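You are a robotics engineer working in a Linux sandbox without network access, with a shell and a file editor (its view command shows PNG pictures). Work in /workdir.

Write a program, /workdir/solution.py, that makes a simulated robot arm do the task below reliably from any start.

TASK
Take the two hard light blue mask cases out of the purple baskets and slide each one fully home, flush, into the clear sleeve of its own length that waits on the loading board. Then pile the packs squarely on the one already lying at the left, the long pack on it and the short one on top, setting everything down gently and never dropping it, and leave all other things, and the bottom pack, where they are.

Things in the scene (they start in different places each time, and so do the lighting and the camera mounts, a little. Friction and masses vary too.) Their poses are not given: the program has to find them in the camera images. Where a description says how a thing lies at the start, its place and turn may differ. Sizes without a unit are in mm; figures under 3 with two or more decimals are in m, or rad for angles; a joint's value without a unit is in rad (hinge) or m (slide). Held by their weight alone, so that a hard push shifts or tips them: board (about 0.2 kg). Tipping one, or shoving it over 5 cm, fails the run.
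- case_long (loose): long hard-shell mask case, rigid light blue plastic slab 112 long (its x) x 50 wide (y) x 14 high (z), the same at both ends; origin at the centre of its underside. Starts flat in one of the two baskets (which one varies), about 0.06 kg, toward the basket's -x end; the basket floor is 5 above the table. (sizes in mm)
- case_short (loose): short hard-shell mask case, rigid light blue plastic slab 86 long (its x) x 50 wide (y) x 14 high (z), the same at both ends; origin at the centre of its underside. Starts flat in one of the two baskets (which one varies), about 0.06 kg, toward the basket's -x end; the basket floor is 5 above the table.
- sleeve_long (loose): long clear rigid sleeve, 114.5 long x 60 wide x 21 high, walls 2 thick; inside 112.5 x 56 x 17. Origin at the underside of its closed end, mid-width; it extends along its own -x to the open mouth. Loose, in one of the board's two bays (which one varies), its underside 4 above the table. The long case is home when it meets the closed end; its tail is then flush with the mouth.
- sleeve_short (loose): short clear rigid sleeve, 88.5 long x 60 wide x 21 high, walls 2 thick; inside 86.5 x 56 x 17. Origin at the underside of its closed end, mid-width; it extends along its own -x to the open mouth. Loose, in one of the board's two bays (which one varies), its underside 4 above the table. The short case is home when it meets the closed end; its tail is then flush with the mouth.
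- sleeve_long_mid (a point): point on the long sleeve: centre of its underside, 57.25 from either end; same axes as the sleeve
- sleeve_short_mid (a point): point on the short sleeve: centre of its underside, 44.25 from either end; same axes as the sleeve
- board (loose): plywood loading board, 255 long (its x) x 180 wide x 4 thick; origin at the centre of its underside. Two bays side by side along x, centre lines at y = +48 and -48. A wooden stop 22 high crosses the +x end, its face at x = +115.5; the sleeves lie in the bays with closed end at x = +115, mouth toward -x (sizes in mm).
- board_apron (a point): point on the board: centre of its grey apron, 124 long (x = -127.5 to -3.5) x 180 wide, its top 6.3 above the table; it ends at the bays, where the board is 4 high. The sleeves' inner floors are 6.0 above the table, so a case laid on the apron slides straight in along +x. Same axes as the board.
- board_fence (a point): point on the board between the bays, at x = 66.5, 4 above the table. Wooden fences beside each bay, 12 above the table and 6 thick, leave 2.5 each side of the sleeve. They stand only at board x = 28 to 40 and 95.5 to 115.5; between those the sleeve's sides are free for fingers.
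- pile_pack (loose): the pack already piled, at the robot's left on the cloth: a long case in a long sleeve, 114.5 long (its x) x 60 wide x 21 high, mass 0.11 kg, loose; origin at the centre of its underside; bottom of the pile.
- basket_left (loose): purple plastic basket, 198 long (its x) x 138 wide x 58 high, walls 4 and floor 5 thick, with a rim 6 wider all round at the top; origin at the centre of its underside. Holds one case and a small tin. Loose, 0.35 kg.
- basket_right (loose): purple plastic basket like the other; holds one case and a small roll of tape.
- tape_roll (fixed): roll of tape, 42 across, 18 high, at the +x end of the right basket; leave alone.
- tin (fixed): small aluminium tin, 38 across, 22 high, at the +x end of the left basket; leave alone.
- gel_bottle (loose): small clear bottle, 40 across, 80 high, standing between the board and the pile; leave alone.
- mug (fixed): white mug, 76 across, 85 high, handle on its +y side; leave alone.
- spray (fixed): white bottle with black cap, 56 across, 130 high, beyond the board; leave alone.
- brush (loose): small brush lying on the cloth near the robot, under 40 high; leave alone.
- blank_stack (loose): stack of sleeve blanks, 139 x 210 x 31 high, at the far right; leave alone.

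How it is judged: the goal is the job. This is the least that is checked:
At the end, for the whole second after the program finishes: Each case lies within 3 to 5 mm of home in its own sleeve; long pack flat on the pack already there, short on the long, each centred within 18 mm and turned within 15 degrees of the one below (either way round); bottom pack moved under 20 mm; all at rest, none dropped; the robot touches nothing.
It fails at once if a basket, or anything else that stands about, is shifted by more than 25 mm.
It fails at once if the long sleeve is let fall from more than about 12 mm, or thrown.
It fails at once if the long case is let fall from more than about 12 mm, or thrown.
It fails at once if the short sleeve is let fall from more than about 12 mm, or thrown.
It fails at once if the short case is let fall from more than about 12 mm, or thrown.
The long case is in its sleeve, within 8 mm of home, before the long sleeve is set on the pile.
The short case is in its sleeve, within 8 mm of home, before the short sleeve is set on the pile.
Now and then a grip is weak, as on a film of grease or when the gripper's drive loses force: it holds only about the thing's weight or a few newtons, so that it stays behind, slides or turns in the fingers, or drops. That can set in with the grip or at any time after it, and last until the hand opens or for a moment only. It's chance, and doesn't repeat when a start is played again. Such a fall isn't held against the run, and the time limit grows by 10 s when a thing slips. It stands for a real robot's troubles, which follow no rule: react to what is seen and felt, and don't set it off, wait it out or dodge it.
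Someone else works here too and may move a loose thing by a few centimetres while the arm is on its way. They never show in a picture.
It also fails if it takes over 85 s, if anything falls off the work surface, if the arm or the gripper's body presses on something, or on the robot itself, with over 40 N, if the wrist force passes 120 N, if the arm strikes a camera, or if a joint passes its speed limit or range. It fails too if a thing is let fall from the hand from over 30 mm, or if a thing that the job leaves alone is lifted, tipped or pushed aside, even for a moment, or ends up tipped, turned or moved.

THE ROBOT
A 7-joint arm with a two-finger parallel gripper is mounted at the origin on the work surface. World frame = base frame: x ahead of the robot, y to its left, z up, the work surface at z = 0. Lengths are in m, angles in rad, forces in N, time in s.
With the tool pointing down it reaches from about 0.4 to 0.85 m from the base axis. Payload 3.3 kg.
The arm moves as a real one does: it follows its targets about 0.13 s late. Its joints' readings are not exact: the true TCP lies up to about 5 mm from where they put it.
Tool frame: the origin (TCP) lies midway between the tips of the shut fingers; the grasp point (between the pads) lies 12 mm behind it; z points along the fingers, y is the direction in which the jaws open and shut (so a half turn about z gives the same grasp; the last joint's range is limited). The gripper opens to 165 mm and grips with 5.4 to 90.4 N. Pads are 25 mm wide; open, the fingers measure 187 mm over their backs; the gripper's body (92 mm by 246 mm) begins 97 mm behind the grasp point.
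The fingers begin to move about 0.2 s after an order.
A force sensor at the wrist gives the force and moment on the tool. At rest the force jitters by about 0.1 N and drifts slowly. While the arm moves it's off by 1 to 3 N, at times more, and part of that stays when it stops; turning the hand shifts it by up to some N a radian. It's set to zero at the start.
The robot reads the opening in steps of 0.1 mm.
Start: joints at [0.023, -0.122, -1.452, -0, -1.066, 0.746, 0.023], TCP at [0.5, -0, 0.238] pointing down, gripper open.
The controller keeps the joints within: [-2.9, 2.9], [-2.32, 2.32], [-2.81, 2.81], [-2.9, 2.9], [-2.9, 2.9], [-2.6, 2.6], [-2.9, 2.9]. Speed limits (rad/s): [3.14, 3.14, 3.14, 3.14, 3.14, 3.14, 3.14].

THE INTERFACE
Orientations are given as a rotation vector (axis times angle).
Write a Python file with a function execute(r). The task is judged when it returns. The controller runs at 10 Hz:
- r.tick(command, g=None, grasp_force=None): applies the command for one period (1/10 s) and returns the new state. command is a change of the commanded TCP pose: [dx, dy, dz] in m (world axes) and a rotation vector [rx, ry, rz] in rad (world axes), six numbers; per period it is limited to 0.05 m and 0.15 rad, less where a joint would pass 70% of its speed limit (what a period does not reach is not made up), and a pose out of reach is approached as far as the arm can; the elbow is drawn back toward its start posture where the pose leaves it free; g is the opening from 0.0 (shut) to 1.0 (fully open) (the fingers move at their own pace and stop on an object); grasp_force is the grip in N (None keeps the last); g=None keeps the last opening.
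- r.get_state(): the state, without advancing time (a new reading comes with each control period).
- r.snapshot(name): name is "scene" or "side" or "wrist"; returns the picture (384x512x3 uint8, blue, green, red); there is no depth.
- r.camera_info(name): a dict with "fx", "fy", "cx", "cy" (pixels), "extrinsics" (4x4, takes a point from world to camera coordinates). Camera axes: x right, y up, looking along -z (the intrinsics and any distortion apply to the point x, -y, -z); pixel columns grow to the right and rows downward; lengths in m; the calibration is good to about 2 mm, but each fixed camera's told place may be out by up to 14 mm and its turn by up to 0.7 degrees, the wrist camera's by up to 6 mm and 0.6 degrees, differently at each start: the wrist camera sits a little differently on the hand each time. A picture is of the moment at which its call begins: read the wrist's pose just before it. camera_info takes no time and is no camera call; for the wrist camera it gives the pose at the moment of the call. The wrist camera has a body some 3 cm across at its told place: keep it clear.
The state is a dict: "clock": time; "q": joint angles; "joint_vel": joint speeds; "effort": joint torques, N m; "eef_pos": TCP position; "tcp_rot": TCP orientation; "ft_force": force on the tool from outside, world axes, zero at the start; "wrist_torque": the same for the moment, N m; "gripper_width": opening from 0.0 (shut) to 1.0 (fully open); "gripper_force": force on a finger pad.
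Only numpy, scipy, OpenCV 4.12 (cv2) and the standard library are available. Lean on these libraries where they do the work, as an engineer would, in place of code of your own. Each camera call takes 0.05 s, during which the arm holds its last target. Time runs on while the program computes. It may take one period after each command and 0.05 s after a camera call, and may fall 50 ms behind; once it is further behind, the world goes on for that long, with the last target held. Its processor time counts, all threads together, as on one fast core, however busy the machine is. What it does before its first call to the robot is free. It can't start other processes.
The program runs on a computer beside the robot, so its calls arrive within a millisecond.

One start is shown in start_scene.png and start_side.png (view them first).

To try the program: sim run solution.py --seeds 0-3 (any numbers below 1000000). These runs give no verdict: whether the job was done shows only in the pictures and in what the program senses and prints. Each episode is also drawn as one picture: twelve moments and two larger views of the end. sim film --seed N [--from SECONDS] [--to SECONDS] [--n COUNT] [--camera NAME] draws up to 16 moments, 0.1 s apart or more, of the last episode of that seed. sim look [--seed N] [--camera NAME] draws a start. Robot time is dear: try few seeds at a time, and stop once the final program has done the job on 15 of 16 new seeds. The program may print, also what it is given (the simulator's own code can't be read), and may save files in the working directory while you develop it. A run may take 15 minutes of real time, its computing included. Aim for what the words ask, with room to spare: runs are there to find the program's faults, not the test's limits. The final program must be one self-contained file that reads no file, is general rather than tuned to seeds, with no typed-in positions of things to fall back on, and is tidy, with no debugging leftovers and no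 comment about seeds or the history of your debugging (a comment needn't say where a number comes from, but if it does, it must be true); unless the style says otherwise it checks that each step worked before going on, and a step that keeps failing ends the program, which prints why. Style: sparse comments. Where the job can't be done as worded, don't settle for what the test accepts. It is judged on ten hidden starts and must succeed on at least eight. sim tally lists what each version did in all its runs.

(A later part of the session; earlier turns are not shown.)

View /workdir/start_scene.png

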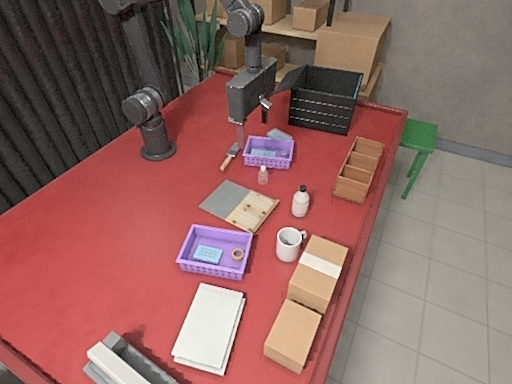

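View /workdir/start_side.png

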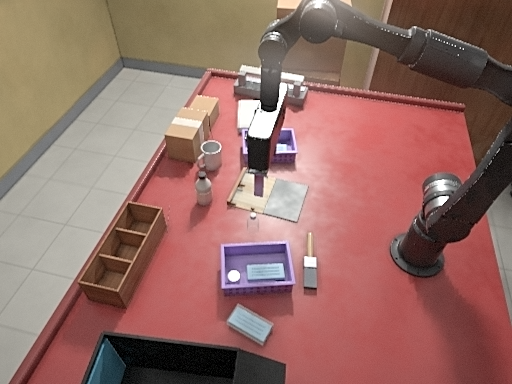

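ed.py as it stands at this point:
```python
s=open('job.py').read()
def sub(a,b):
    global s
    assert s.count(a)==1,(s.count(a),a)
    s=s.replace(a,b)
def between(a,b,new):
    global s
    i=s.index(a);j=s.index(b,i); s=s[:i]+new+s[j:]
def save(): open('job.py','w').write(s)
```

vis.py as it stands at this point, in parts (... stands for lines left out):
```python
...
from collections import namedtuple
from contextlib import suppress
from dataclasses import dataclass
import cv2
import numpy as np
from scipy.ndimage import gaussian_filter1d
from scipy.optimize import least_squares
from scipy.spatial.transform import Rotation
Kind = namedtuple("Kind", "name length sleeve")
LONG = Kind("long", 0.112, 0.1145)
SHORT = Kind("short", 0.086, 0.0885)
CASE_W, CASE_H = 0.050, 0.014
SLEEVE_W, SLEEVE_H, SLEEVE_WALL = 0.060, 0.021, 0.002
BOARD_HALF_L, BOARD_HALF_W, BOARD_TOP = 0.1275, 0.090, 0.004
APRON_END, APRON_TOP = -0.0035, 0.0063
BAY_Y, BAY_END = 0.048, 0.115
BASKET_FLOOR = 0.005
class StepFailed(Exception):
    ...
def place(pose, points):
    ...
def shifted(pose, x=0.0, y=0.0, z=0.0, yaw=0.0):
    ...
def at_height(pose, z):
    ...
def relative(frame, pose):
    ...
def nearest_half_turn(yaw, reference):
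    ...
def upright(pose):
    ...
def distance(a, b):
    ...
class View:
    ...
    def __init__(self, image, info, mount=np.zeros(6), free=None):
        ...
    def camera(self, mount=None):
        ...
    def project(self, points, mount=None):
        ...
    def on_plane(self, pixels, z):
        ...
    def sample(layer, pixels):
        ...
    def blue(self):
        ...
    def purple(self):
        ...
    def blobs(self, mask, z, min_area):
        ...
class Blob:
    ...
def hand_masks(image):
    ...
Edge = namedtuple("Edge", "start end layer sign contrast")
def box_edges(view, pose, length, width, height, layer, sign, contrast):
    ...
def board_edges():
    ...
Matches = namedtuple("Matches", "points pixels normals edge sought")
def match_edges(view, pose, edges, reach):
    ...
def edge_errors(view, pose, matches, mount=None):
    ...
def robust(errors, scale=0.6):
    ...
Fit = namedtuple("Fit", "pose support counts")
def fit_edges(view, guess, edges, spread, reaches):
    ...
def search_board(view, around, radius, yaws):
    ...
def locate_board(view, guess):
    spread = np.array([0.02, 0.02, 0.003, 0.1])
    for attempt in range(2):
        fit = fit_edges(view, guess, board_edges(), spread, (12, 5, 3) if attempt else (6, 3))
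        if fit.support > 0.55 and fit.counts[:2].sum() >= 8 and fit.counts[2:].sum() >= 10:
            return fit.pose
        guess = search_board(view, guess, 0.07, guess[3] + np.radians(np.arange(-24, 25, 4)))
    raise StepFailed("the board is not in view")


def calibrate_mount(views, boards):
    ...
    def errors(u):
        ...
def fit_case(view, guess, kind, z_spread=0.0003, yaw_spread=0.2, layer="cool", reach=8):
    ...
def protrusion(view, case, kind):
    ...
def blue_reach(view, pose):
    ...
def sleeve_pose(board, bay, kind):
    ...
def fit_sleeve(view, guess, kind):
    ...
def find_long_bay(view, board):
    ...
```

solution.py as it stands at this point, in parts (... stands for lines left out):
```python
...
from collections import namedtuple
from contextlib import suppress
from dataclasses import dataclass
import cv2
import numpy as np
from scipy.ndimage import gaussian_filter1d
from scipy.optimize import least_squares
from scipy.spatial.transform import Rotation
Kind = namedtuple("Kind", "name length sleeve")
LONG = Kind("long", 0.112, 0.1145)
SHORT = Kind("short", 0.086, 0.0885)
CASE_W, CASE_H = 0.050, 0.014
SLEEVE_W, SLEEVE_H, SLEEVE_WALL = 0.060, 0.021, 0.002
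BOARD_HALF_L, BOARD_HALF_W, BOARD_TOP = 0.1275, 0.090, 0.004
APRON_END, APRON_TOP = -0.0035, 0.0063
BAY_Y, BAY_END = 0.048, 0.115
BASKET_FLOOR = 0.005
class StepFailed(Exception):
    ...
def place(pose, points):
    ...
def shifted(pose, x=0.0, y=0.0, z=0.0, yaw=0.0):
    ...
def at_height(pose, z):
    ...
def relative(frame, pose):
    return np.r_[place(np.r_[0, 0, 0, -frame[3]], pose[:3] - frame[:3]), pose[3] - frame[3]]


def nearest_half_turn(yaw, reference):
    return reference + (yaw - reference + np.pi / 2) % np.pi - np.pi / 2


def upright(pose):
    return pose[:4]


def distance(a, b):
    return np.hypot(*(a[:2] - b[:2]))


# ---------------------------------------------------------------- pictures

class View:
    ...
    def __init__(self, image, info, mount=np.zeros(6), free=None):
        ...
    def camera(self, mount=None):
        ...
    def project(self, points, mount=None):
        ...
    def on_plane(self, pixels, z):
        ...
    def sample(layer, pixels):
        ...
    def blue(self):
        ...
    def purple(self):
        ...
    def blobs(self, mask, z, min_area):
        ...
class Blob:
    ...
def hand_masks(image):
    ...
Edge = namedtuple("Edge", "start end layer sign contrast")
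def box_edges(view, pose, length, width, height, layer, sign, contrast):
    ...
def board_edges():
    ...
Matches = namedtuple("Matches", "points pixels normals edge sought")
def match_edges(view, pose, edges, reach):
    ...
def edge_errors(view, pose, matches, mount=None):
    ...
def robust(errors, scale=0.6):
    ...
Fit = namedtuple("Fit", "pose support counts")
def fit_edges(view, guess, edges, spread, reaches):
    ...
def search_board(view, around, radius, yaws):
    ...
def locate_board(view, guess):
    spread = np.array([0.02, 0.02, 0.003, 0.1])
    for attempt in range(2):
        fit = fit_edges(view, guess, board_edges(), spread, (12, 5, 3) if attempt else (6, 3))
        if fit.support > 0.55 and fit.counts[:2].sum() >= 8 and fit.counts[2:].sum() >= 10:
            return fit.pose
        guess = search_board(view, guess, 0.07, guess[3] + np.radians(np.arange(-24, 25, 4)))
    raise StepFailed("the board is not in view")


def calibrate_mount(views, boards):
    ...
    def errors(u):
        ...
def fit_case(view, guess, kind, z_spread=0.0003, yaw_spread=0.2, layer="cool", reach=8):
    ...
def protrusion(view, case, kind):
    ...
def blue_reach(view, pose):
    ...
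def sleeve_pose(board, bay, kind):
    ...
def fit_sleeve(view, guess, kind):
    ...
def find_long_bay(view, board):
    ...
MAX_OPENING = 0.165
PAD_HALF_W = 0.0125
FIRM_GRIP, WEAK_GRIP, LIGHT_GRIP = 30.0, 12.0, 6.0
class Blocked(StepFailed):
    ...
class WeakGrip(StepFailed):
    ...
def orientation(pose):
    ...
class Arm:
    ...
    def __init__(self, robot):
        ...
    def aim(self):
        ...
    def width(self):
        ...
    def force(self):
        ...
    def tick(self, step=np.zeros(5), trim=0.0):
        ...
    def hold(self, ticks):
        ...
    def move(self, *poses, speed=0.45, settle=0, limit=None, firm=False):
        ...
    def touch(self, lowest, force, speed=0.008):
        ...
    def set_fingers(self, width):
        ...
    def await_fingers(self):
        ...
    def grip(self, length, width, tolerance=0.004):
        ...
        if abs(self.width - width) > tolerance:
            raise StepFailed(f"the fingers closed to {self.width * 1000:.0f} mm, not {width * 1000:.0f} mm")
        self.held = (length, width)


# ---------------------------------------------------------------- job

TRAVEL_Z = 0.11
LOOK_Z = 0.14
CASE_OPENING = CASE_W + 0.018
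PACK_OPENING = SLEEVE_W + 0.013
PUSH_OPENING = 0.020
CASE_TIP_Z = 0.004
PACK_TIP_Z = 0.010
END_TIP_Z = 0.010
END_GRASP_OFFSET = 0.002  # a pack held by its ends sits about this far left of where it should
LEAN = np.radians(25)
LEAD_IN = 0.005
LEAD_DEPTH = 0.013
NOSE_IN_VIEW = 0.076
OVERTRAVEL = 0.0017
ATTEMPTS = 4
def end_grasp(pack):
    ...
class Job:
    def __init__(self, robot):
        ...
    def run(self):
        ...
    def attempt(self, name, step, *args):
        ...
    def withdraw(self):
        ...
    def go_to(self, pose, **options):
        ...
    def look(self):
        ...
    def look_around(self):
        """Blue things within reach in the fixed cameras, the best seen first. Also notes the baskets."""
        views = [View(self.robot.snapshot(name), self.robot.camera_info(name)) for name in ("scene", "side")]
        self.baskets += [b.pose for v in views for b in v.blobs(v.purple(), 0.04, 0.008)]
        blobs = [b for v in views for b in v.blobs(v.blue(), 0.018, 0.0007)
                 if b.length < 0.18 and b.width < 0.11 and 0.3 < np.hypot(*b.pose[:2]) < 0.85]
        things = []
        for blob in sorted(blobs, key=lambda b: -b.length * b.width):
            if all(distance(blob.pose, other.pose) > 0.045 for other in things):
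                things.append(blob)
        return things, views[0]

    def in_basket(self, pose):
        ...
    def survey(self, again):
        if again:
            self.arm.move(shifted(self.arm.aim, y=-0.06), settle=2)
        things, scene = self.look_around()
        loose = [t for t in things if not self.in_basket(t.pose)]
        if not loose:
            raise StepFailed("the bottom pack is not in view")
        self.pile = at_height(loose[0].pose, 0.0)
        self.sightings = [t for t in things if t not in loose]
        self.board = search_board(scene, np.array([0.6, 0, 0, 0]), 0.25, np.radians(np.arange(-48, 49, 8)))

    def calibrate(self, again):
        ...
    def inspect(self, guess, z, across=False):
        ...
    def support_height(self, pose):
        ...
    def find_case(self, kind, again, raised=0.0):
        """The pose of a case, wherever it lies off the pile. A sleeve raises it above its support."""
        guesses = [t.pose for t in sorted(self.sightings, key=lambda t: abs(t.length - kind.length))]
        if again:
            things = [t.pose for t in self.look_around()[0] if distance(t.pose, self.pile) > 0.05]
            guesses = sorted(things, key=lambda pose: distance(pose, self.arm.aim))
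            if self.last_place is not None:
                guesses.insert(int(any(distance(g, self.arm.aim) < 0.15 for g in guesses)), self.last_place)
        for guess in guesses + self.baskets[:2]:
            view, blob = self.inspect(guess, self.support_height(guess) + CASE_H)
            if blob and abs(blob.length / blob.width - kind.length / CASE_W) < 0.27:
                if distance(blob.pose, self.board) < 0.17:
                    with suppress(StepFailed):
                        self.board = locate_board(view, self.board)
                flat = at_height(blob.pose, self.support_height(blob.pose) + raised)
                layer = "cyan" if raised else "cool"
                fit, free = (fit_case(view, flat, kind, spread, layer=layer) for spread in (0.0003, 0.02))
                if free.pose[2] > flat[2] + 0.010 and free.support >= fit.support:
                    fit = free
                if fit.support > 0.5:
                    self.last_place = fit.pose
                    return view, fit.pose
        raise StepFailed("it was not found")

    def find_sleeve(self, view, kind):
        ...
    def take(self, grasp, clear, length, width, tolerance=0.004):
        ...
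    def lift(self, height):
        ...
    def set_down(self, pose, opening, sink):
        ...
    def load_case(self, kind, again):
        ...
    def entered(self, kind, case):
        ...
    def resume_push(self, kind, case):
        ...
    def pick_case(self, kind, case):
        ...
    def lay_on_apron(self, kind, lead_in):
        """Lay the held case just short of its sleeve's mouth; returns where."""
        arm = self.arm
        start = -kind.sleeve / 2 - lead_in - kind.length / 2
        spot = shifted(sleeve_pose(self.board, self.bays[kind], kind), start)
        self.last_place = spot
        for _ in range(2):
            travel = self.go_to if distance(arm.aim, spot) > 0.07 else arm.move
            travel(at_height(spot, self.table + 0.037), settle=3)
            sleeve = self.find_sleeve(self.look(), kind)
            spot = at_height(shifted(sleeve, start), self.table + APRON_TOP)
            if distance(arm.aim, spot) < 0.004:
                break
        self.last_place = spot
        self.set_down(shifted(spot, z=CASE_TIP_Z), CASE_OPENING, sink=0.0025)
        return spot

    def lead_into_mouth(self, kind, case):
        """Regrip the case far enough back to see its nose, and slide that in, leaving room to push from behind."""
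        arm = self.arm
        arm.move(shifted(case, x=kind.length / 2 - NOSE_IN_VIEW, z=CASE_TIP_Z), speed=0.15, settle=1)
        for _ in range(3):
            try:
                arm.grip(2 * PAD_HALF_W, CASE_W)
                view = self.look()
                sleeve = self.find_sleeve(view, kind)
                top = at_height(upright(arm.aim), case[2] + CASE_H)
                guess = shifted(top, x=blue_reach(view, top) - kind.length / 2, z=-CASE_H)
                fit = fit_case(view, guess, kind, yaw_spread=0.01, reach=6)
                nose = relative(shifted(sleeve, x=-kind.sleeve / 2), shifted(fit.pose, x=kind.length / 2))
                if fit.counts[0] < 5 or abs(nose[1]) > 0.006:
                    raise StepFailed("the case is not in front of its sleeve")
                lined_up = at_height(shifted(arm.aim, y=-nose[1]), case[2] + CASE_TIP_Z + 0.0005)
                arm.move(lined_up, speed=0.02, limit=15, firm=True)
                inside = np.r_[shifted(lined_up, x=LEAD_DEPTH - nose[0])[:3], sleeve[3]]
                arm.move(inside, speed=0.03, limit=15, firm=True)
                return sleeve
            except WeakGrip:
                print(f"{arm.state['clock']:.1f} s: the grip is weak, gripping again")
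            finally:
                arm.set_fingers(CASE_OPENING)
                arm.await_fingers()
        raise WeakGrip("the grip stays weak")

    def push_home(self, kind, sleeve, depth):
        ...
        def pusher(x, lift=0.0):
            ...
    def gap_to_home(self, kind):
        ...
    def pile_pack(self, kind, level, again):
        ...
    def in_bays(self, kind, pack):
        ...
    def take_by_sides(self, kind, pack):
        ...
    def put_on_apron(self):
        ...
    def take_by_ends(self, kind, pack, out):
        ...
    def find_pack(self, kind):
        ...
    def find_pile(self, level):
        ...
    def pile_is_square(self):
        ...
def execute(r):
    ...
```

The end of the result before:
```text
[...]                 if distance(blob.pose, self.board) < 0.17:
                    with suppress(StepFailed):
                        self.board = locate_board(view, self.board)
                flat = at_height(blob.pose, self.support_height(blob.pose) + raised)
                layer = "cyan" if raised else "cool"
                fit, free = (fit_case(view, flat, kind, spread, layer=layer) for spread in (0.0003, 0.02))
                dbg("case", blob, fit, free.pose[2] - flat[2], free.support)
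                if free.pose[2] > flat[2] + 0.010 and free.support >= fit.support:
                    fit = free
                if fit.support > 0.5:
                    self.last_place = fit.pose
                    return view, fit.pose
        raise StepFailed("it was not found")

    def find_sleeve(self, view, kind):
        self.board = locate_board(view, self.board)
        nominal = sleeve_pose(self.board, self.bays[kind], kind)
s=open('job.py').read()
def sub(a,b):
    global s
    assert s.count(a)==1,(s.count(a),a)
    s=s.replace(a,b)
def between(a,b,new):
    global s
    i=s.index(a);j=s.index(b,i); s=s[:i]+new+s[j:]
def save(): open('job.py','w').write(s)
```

```bash
cd /workdir; cat > e.py <<'E'
from ed import *
import ed
sub("""            if blob and abs(blob.length / blob.width - kind.length / CASE_W) < 0.27:
""","""            if blob is None or distance(blob.pose, self.pile) < 0.03:
                continue
            if abs(blob.length / blob.width - kind.length / CASE_W) < 0.27:
""")
sub("""        self.last_place = spot
        self.set_down(shifted(spot, z=CASE_TIP_Z)""","""        self.set_down(shifted(spot, z=CASE_TIP_Z)""")
sub("""        self.last_place = spot
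        for _ in range(2):
""","""        for _ in range(2):
            self.last_place = spot
""")
sub("upright(arm.aim)","arm.aim[:4]")
sub("""        self.board = search_board(scene, np.array([0.6, 0, 0, 0]), 0.25, np.radians(np.arange(-48, 49, 8)))
""","""        ahead = np.array([np.mean(REACH), 0, 0, 0])
        self.board = search_board(scene, ahead, 0.25, np.radians(np.arange(-48, 49, 8)))
""")
sub("0.3 < np.hypot(*b.pose[:2]) < 0.85]","REACH[0] < np.hypot(*b.pose[:2]) < REACH[1]]")
sub("TRAVEL_Z = 0.11\n","REACH = (0.3, 0.85)\nTRAVEL_Z = 0.11\n")
save()
v=open('vis.py').read()
v=v.replace('''def upright(pose):
    return pose[:4]


''','')
open('vis.py','w').write(v)
E
python3 e.py; cat vis.py job.py | grep -v '^ *dbg(' > solution.py; python3 -m pyflakes solution.py; awk 'length>120' solution.py; grep -n upright solution.py; sim run solution.py --seeds 200-203
```

```text
seed 200: ran (65.57 s, 0.07 s of it while the program computed)
  peaks (forces smoothed over 0.04 s; joint_speed as a share of its limit): {'wrist_N': 10.08, 'joint_speed': 0.57}
  printed:
    Both packs are piled.
seed 201: ran (70.17 s, 0.07 s of it while the program computed)
  peaks (forces smoothed over 0.04 s; joint_speed as a share of its limit): {'wrist_N': 10.73, 'joint_speed': 0.58}
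  printed:
    21.5 s: the grip is weak, gripping again
    21.7 s, piling the long pack: it slipped out of the fingers
    31.5 s: the grip is weak, gripping again
    Both packs are piled.
seed 202: ran (65.42 s, 0.07 s of it while the program computed)
  peaks (forces smoothed over 0.04 s; joint_speed as a share of its limit): {'wrist_N': 9.7, 'joint_speed': 0.65}
  printed:
    55.0 s: the grip is weak, gripping again
    Both packs are piled.
seed 203: ran (65.08 s, 0.07 s of it while the program computed)
  peaks (forces smoothed over 0.04 s; joint_speed as a share of its limit): {'wrist_N': 10.89, 'joint_speed': 0.6}
  printed:
    44.5 s: the grip is weak, gripping again
    Both packs are piled.
seed 200 drawn, picture: /workdir/pics/film_86_200.png
seed 201 drawn, picture: /workdir/pics/film_86_201.png
seed 202 drawn, picture: /workdir/pics/film_86_202.png
seed 203 drawn, picture: /workdir/pics/film_86_203.png
4 run
```

View /workdir/pics/film_86_201.png

```bash
cd /workdir; sim run solution.py --seeds 204-207; sim tally | tail -2
```

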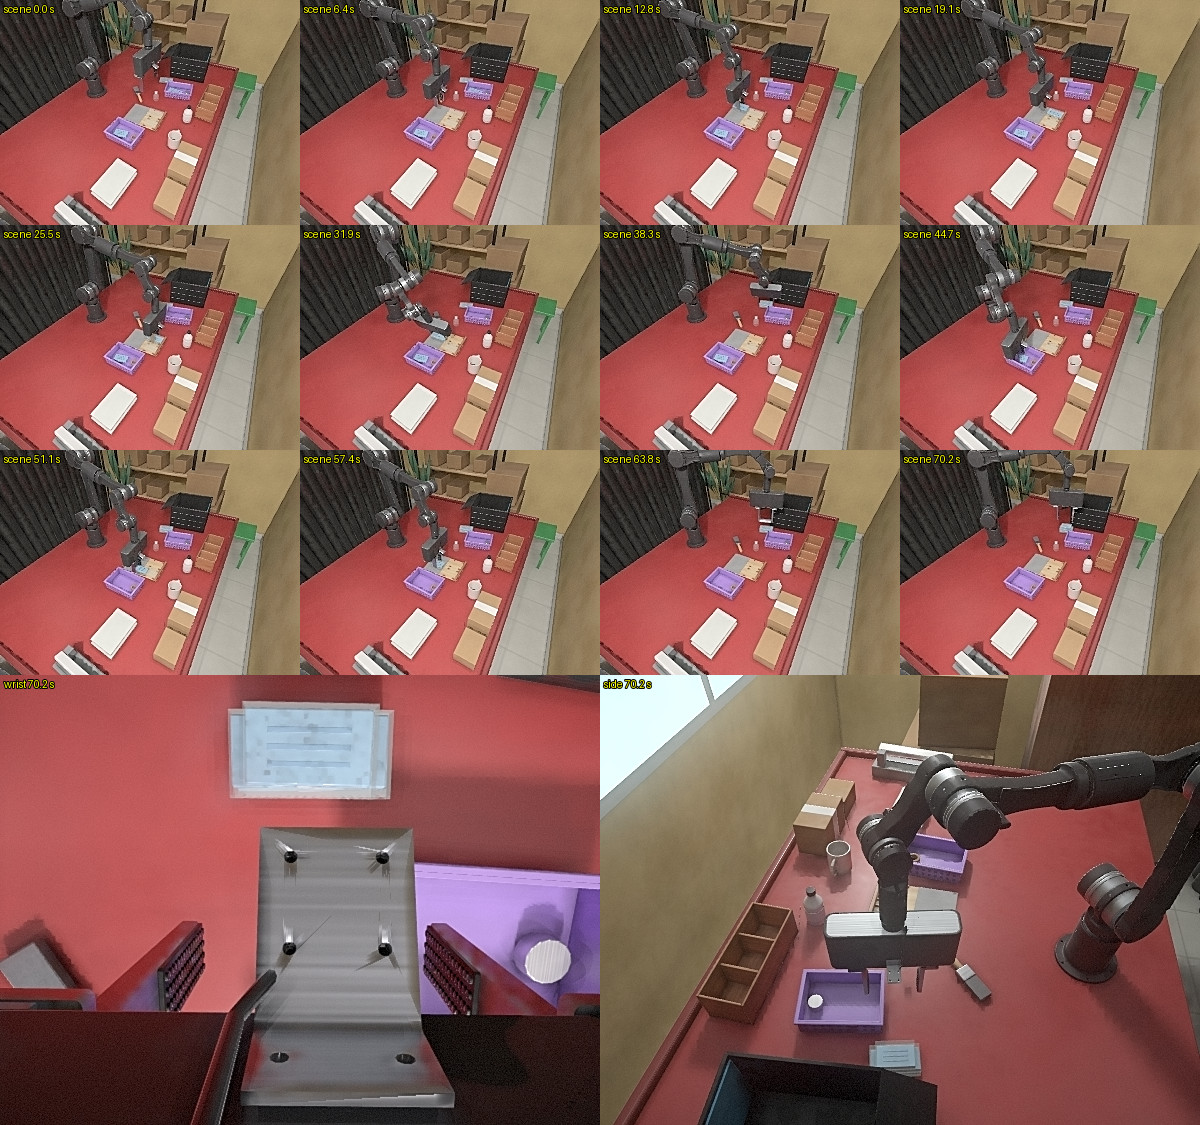

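```text
seed 204: ran (63.63 s, 0.08 s of it while the program computed)
  peaks (forces smoothed over 0.04 s; joint_speed as a share of its limit): {'wrist_N': 10.26, 'joint_speed': 0.57}
  printed:
    Both packs are piled.
seed 205: ran (74.52 s, 0.07 s of it while the program computed)
  peaks (forces smoothed over 0.04 s; joint_speed as a share of its limit): {'wrist_N': 10.94, 'joint_speed': 0.6}
  printed:
    44.7 s, loading the short case: the board is not in view
    53.5 s: the grip is weak, gripping again
    Both packs are piled.
seed 206: ran (65.12 s, 0.07 s of it while the program computed)
  peaks (forces smoothed over 0.04 s; joint_speed as a share of its limit): {'wrist_N': 10.23, 'joint_speed': 0.58}
  printed:
    Both packs are piled.
seed 207: ran (65.37 s, 0.07 s of it while the program computed)
  peaks (forces smoothed over 0.04 s; joint_speed as a share of its limit): {'wrist_N': 10.28, 'joint_speed': 0.71}
  printed:
    Both packs are piled.
seed 204 drawn, picture: /workdir/pics/film_90_204.png
seed 205 drawn, picture: /workdir/pics/film_90_205.png
seed 206 drawn, picture: /workdir/pics/film_90_206.png
seed 207 drawn, picture: /workdir/pics/film_90_207.png
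4 run
version 17, inj_case.py: 1 runs, on seeds 125; peak wrist force 11 N, highest fall 73 mm, largest shift of a thing to be left alone 0 mm
version 18, solution.py as it stands: 8 runs, on seeds 200-207; peak wrist force 11 N, highest fall 2 mm, largest shift of a thing to be left alone 2 mm
```

```bash
cd /workdir; sim film --seed 205 --from 38 --to 53 --n 16 --camera wrist; sim film --seed 205 --from 36 --to 51 --n 16 --camera scene
```

```text
picture: /workdir/pics/part_4_205.png
picture: /workdir/pics/part_5_205.png
```

View /workdir/pics/part_4_205.png

View /workdir/pics/part_5_205.png

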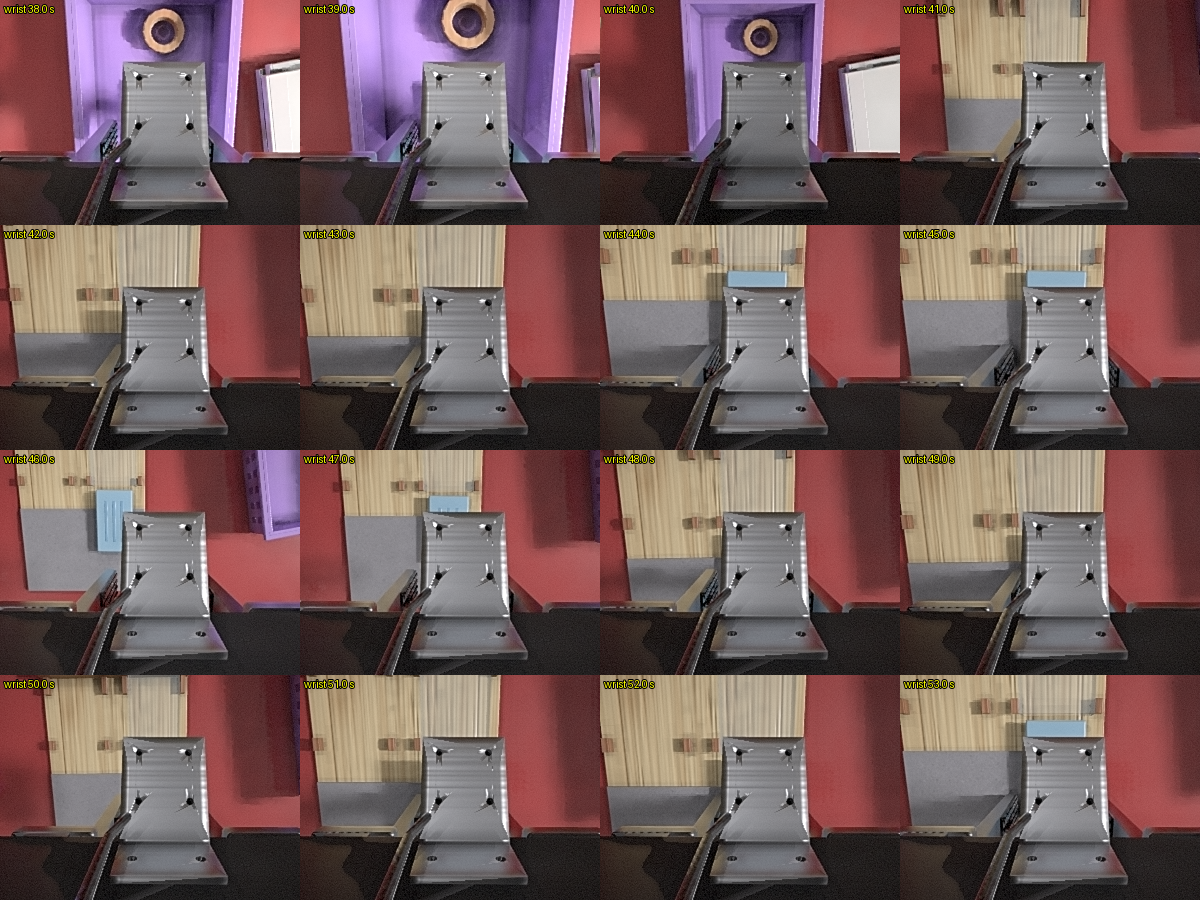

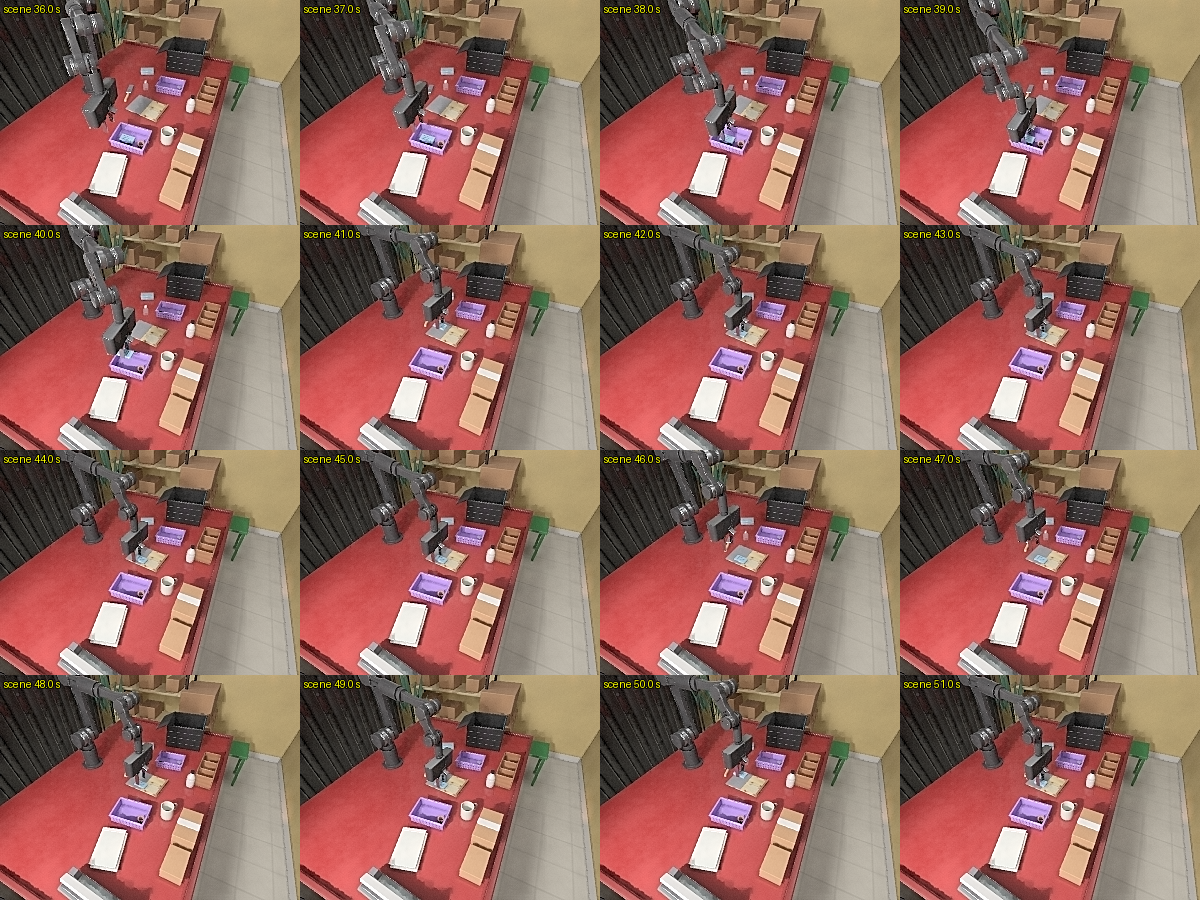

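```bash
cd /workdir; sed -i 's/^        if fit.support > 0.55 and fit.counts\[:2\]/        dbg("LB", attempt, fit.support, fit.counts, relative(guess, fit.pose) * 1e3)\n&/' vis.py; cat vis.py job.py tail.py > dev.py; sim run dev.py --seeds 205 > o.txt; grep -e LB -e log -e ' s[,:]' -e ran o.txt
```

```text
seed 205: ran (66.27 s, 0.07 s of it while the program computed)
      1.3 LB 0 0.6585 [ 0  0  7 33  9  9 16  7] [ 0.1341 -3.3366  0.5591 41.6193]
      1.3 LB 1 1.0 [31 12 11 38  9  9 16  2] [  0.1488  -0.6027   0.0434 -29.6799]
      3.2 LB 0 1.0 [50 16 40 10  8  9  0 16] [ 2.9405 -6.2483 -0.7921  2.4901]
      4.4 LB 0 1.0 [44  0 27 25  9  9  0  1] [ 0.4275  3.8004 -0.3896 -1.5343]
     12.2 LB 0 1.0 [30  0  8 15  0  9  0  5] [-0.0401 -0.2475 -0.0132  1.9491]
     14.8 LB 0 1.0 [54  0  0 21  0  9  0  0] [ 0.2263 -0.2339 -0.0297 -4.8146]
     16.9 LB 0 0.7857 [34  0  0 31  0  1  0  0] [-0.2964 -0.0533 -0.0036  2.0875]
     19.1 LB 0 1.0 [59  0 12 22  0  9  0  0] [ 0.1589  0.198   0.37   -1.2569]
    26.3 s: the grip is weak, gripping again
     43.4 LB 0 1.0 [34  0  0  2  0  9 16 16] [ 0.28    0.6489 -0.0813  0.8829]
     46.1 LB 0 1.0 [35  0  0  0  5  0  5  0] [-0.2281  0.0864 -0.0002  0.498 ]
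     48.1 LB 0 1.0 [35  0  0  2  7  0  2  0] [-0.0947 -0.1111 -0.4403  0.1227]
     50.1 LB 0 1.0 [33  0  0 23  4  9  8  7] [ 0.0271 -0.0334  0.2867  0.7164]
    log 041_2564
```

```bash
cd /workdir; cat > q.py <<'E'
import pickle,cv2,numpy as np
from solution import *
shots,log=pickle.load(open('d/041_2564.pk','rb'))
w=[s for s in shots if s['n']=='wrist']
m=hand_masks(w[0]['im'])
out=[]
for s in w:
    if 45.5<s['s']['clock']<48.5:
        f=m[int(s['s']['gripper_width']*.165>.025)]
        im=s['im'].copy(); im[f==0]=im[f==0]//2+np.uint8([0,60,0]); out.append(im)
cv2.imwrite('m.png',np.hstack(out))
E
python3 q.py; grep -e ' board \[' -e nose o.txt | cut -c1-200
```

View /workdir/m.png

```text
     12.2 board [ 0.501  -0.0251 -0.0021 -0.096 ] sleeve [ 0.002  -0.0271  0.047   0.9477] 1.0 [17  0 17]
     14.8 board [ 0.5012 -0.0253 -0.0021 -0.1008] sleeve [ 0.4011  0.2618 -0.003   1.6606] 1.0 [ 8 20  9]
     14.8 nose [-4.9227 -0.3111  2.3399  2.0621] 0.8696 [16  4  0  0]
     43.4 board [ 0.5015 -0.0246 -0.0019 -0.0991] sleeve [-0.0249  0.3342  0.0044  1.0573] 0.7353 [11  0 14]
     46.1 board [ 0.5012 -0.0245 -0.0019 -0.0986] sleeve [ 0.4866 -0.1778  0.0108  0.4029] 0.8158 [ 2 20  9]
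     46.1 nose [-5.2715  0.1609  2.0434 -2.2967] 1.0 [16  3  0  3]
```

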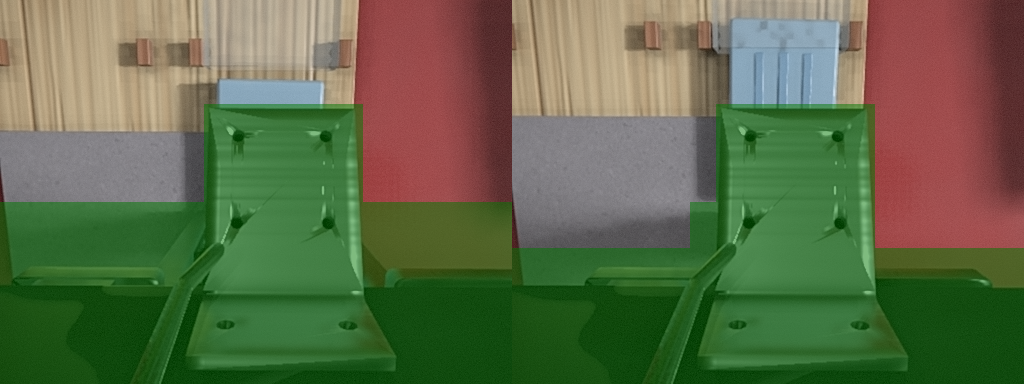

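```bash
cd /workdir; sed -i '/dbg("LB"/d; s/fit.counts\[2:\].sum() >= 10/fit.counts[2:].sum() >= 5/' vis.py; cat vis.py job.py | grep -v '^ *dbg(' > solution.py; grep -n 'counts\[2:\]' solution.py; sim run solution.py --seeds 300-303 | grep -v drawn;  sim run solution.py --seeds 304-307 | grep -v drawn; sim tally | tail -1
```

```text
247:        if fit.support > 0.55 and fit.counts[:2].sum() >= 8 and fit.counts[2:].sum() >= 5:
seed 300: ran (66.32 s, 0.07 s of it while the program computed)
  peaks (forces smoothed over 0.04 s; joint_speed as a share of its limit): {'wrist_N': 10.65, 'joint_speed': 0.63}
  printed:
    10.5 s: the grip is weak, gripping again
    Both packs are piled.
seed 301: ran (64.21 s, 0.06 s of it while the program computed)
  peaks (forces smoothed over 0.04 s; joint_speed as a share of its limit): {'wrist_N': 10.18, 'joint_speed': 0.56}
  printed:
    Both packs are piled.
seed 302: ran (67.52 s, 0.07 s of it while the program computed)
  peaks (forces smoothed over 0.04 s; joint_speed as a share of its limit): {'wrist_N': 10.68, 'joint_speed': 0.7}
  printed:
    51.0 s: the grip is weak, gripping again
    Both packs are piled.
seed 303: ran (67.56 s, 0.06 s of it while the program computed)
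  peaks (forces smoothed over 0.04 s; joint_speed as a share of its limit): {'wrist_N': 10.25, 'joint_speed': 0.58}
  printed:
    15.4 s: the grip is weak, gripping again
    56.7 s: the grip is weak, gripping again
    Both packs are piled.
4 run
seed 304: ran (73.75 s, 0.05 s of it while the program computed)
  peaks (forces smoothed over 0.04 s; joint_speed as a share of its limit): {'wrist_N': 10.69, 'joint_speed': 0.7}
  printed:
    39.5 s: the grip is weak, gripping again
    52.8 s: the grip is weak, gripping again
    54.6 s, piling the short pack: nothing was felt underneath
    55.0 s, piling the short pack: it slipped out of the fingers
    Both packs are piled.
seed 305: ran (67.51 s, 0.06 s of it while the program computed)
  peaks (forces smoothed over 0.04 s; joint_speed as a share of its limit): {'wrist_N': 10.11, 'joint_speed': 0.56}
  printed:
    56.2 s: the grip is weak, gripping again
    Both packs are piled.
seed 306: ran (65.27 s, 0.07 s of it while the program computed)
  peaks (forces smoothed over 0.04 s; joint_speed as a share of its limit): {'wrist_N': 10.55, 'joint_speed': 0.56}
  printed:
    Both packs are piled.
seed 307: ran (68.26 s, 0.06 s of it while the program computed)
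  peaks (forces smoothed over 0.04 s; joint_speed as a share of its limit): {'wrist_N': 19.02, 'joint_speed': 0.57}
  printed:
    10.2 s: the grip is weak, gripping again
    Both packs are piled.
4 run
version 20, solution.py as it stands: 8 runs, on seeds 300-307; peak wrist force 19 N, highest fall 2 mm, largest shift of a thing to be left alone 3 mm
```

```bash
cd /workdir; cat > ends.py <<'E'
import sys,glob,cv2,numpy as np
t=[]
for s in sys.argv[1:]:
    im=cv2.imread(glob.glob(f'pics/film_*_{s}.png')[-1])
    a=im[675:900,150:470].copy(); b=cv2.resize(im[900:1125,760:1080],(320,225))
    cv2.putText(a,s,(3,20),0,.7,(0,255,255),2); t.append(np.vstack([a,b]))
cv2.imwrite('m.png',np.vstack([np.hstack(t[i:i+4]) for i in range(0,len(t),4)]))
E
python3 ends.py 300 301 302 303 304 305 306 307; sim film --seed 304 --from 51.5 --to 59 --n 16 --camera side; sim film --seed 307 --from 9 --to 15 --n 16 --camera side
```

View /workdir/m.png

```text
picture: /workdir/pics/part_6_304.png
picture: /workdir/pics/part_7_307.png
```

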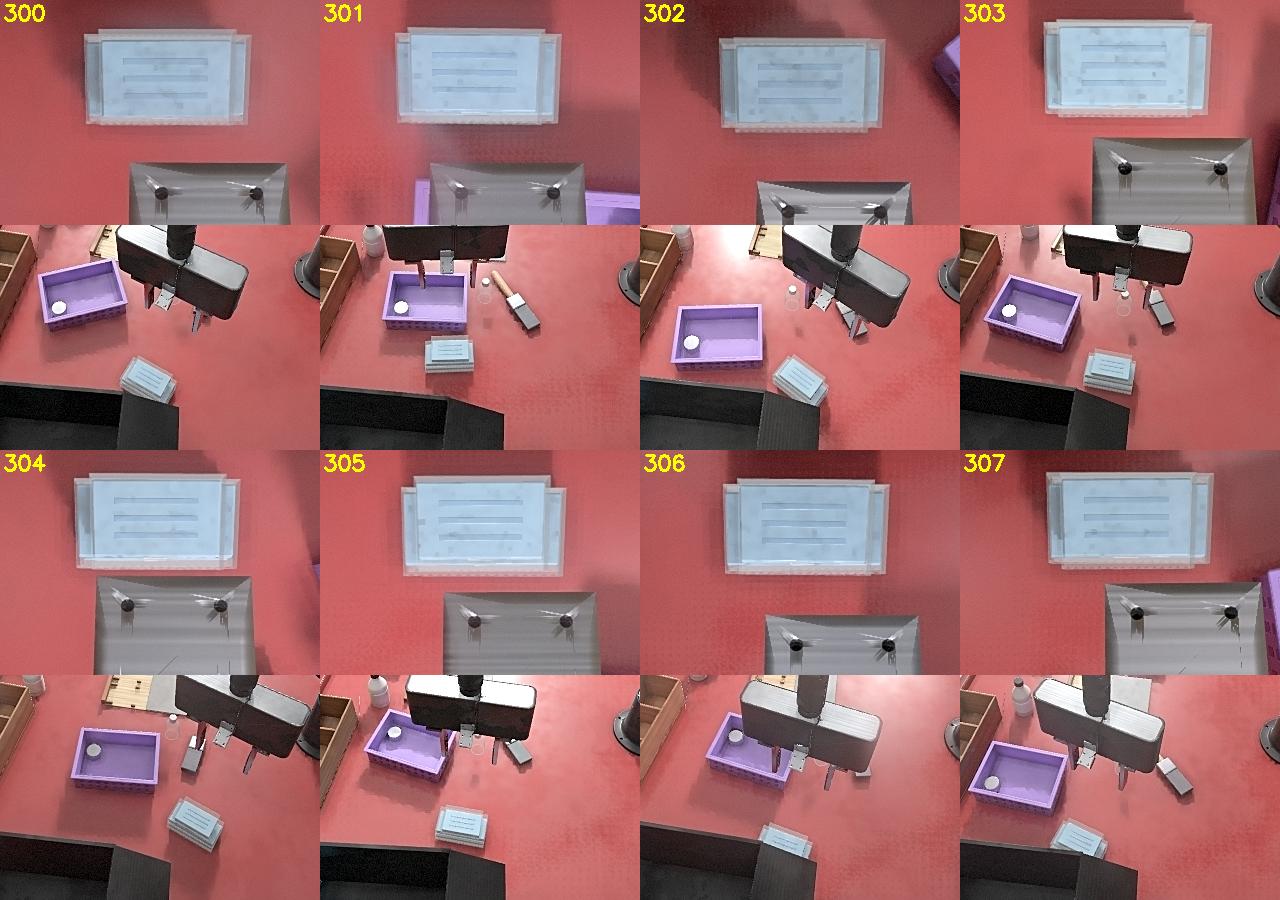

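View /workdir/pics/part_6_304.png

View /workdir/pics/part_7_307.png

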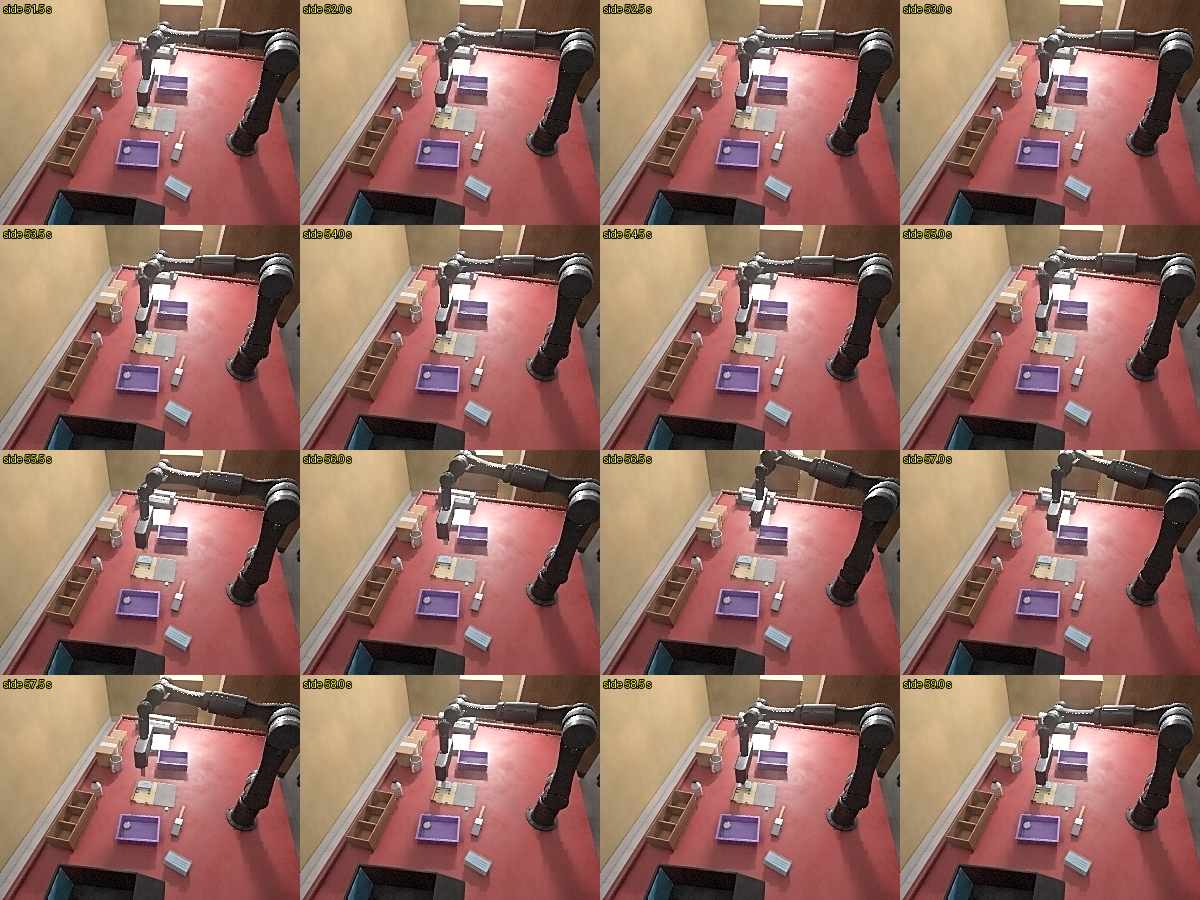

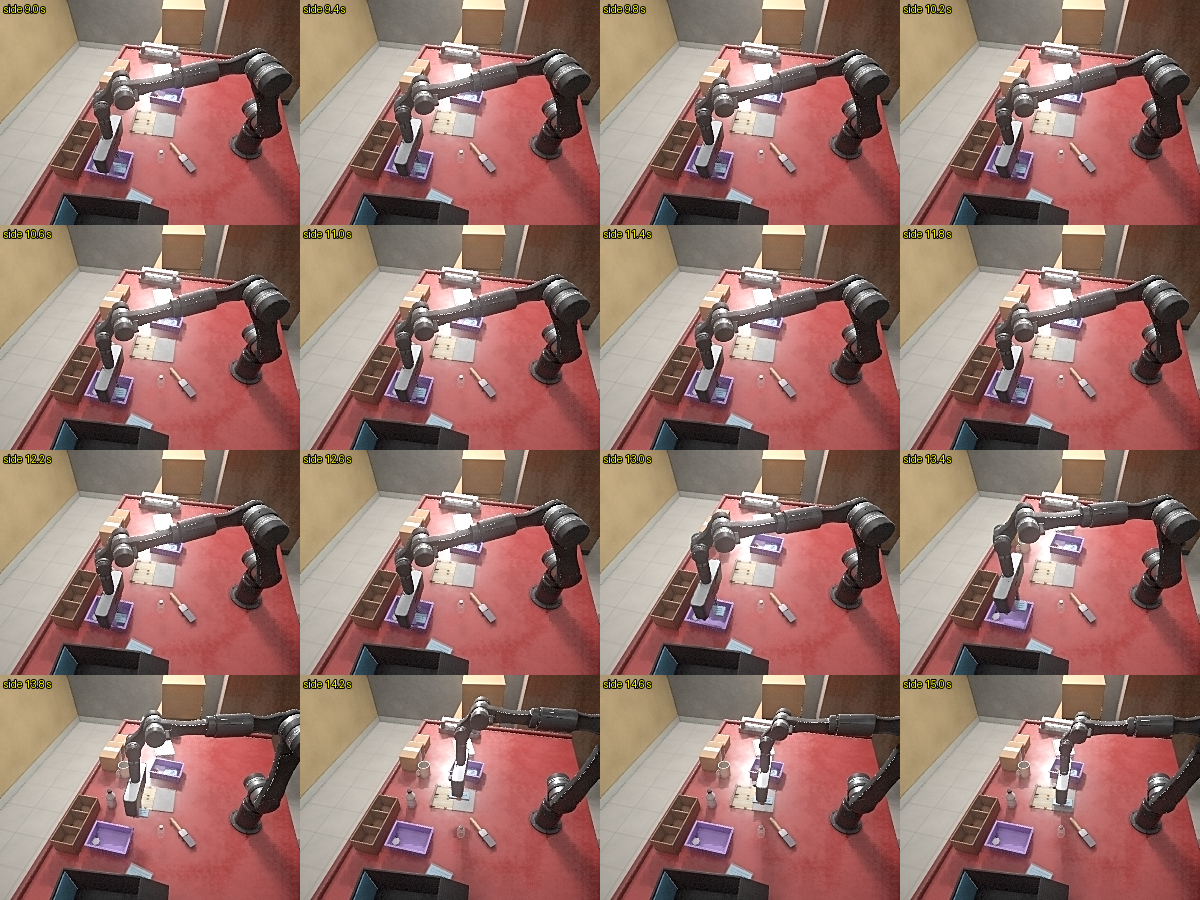

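```bash
cd /workdir; sim run solution.py --seeds 308-311 | grep -v drawn;  sim run solution.py --seeds 312-315 | grep -v drawn; sim tally | tail -1; python3 ends.py 308 309 310 311 312 313 314 315
```

View /workdir/m.png

```text
seed 308: stopped at 38.12 s: the arm or the gripper's body pressed on something with over 40 N (gripper body/arm wrist3 on carton_c0) (38.12 s, 0.07 s of it while the program computed)
  peaks (forces smoothed over 0.04 s; joint_speed as a share of its limit): {'wrist_N': 43.87, 'joint_speed': 0.67}
seed 309: ran (65.08 s, 0.08 s of it while the program computed)
  peaks (forces smoothed over 0.04 s; joint_speed as a share of its limit): {'wrist_N': 9.84, 'joint_speed': 0.56}
  printed:
    Both packs are piled.
seed 310: ran (65.22 s, 0.07 s of it while the program computed)
  peaks (forces smoothed over 0.04 s; joint_speed as a share of its limit): {'wrist_N': 14.92, 'joint_speed': 0.71}
  printed:
    Both packs are piled.
seed 311: ran (67.53 s, 0.07 s of it while the program computed)
  peaks (forces smoothed over 0.04 s; joint_speed as a share of its limit): {'wrist_N': 10.55, 'joint_speed': 0.63}
  printed:
    10.9 s: the grip is weak, gripping again
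    Both packs are piled.
4 run
seed 312: ran (64.22 s, 0.07 s of it while the program computed)
  peaks (forces smoothed over 0.04 s; joint_speed as a share of its limit): {'wrist_N': 10.99, 'joint_speed': 0.6}
  printed:
    Both packs are piled.
seed 313: ran (64.82 s, 0.07 s of it while the program computed)
  peaks (forces smoothed over 0.04 s; joint_speed as a share of its limit): {'wrist_N': 10.98, 'joint_speed': 0.61}
  printed:
    43.9 s: the grip is weak, gripping again
    Both packs are piled.
seed 314: ran (70.78 s, 0.08 s of it while the program computed)
  peaks (forces smoothed over 0.04 s; joint_speed as a share of its limit): {'wrist_N': 10.99, 'joint_speed': 0.58}
  printed:
    10.3 s: the grip is weak, gripping again
    23.9 s: the grip is weak, gripping again
    24.1 s, piling the long pack: it slipped out of the fingers
    Both packs are piled.
seed 315: ran (64.23 s, 0.07 s of it while the program computed)
  peaks (forces smoothed over 0.04 s; joint_speed as a share of its limit): {'wrist_N': 9.93, 'joint_speed': 0.59}
  printed:
    Both packs are piled.
4 run
version 20, solution.py as it stands: 16 runs, on seeds 300-315; peak wrist force 44 N, highest fall 2 mm, largest shift of a thing to be left alone 3 mm
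```

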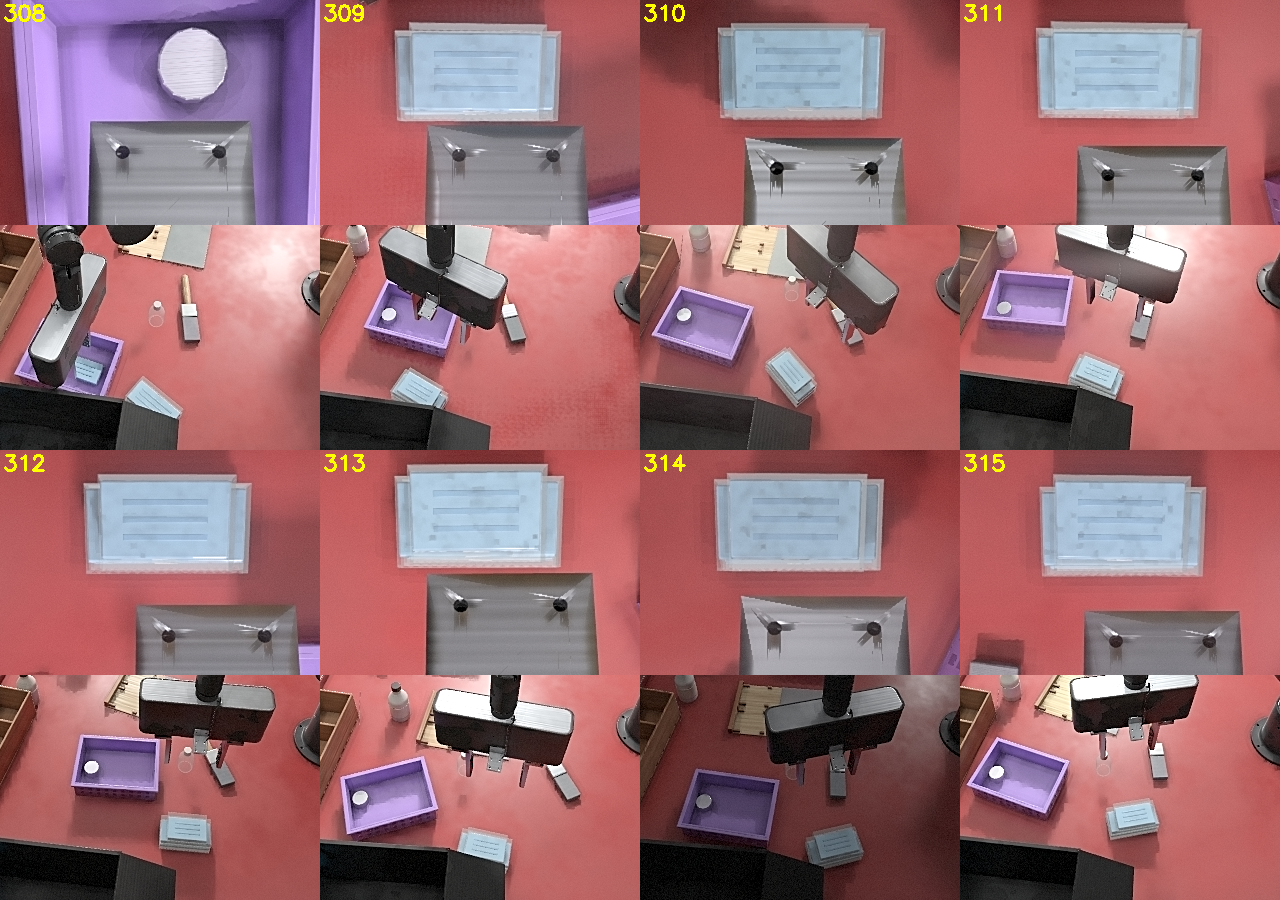

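```bash
cd /workdir; sim film --seed 308 --from 36.6 --to 38.1 --n 4 --camera side; grep -n -i -e seed -e dbg -e 'open(' solution.py; wc -l solution.py
```

```bash
cd /workdir; sleep 20; cp $(ls -t pics/part_*_308.png | head -1) m.png
```

View /workdir/m.png

```text
picture: /workdir/pics/part_8_308.png
905 solution.py
```

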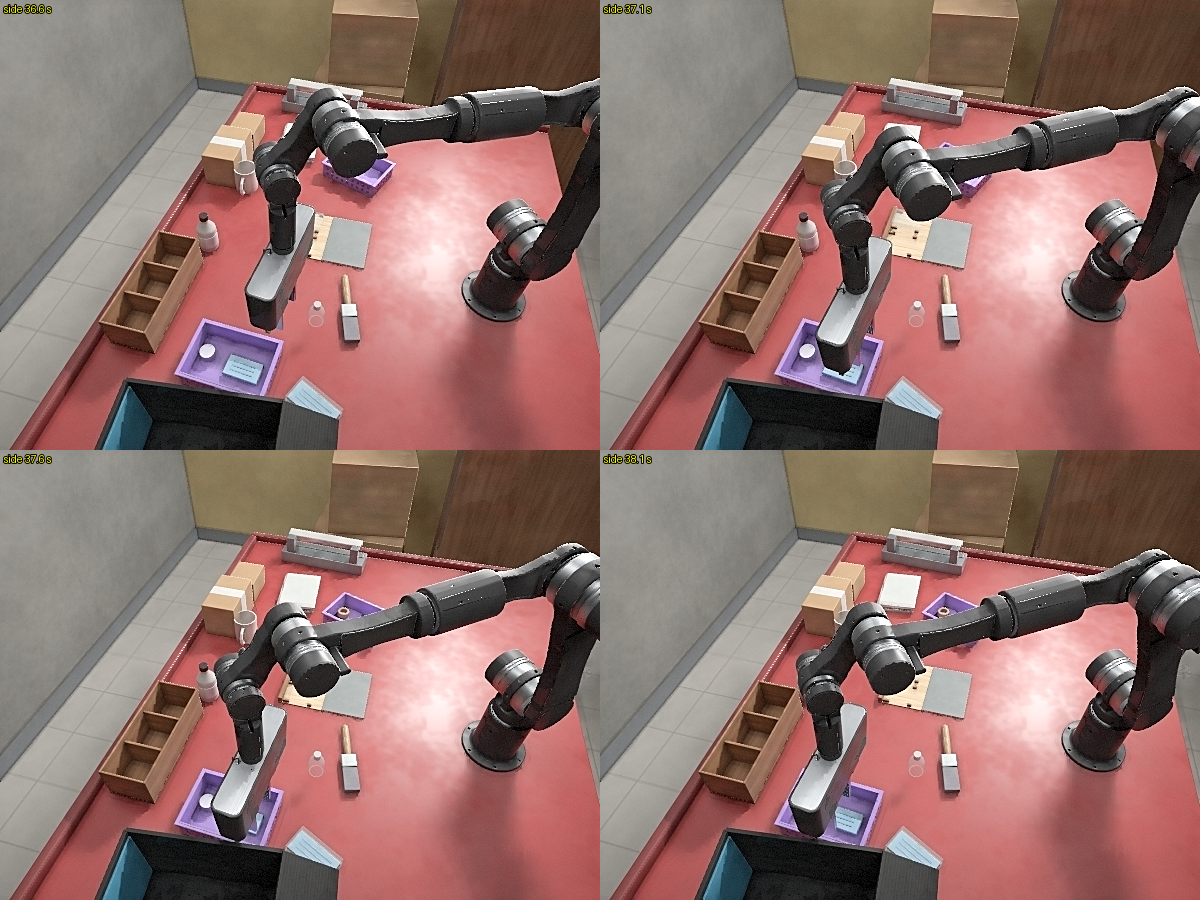

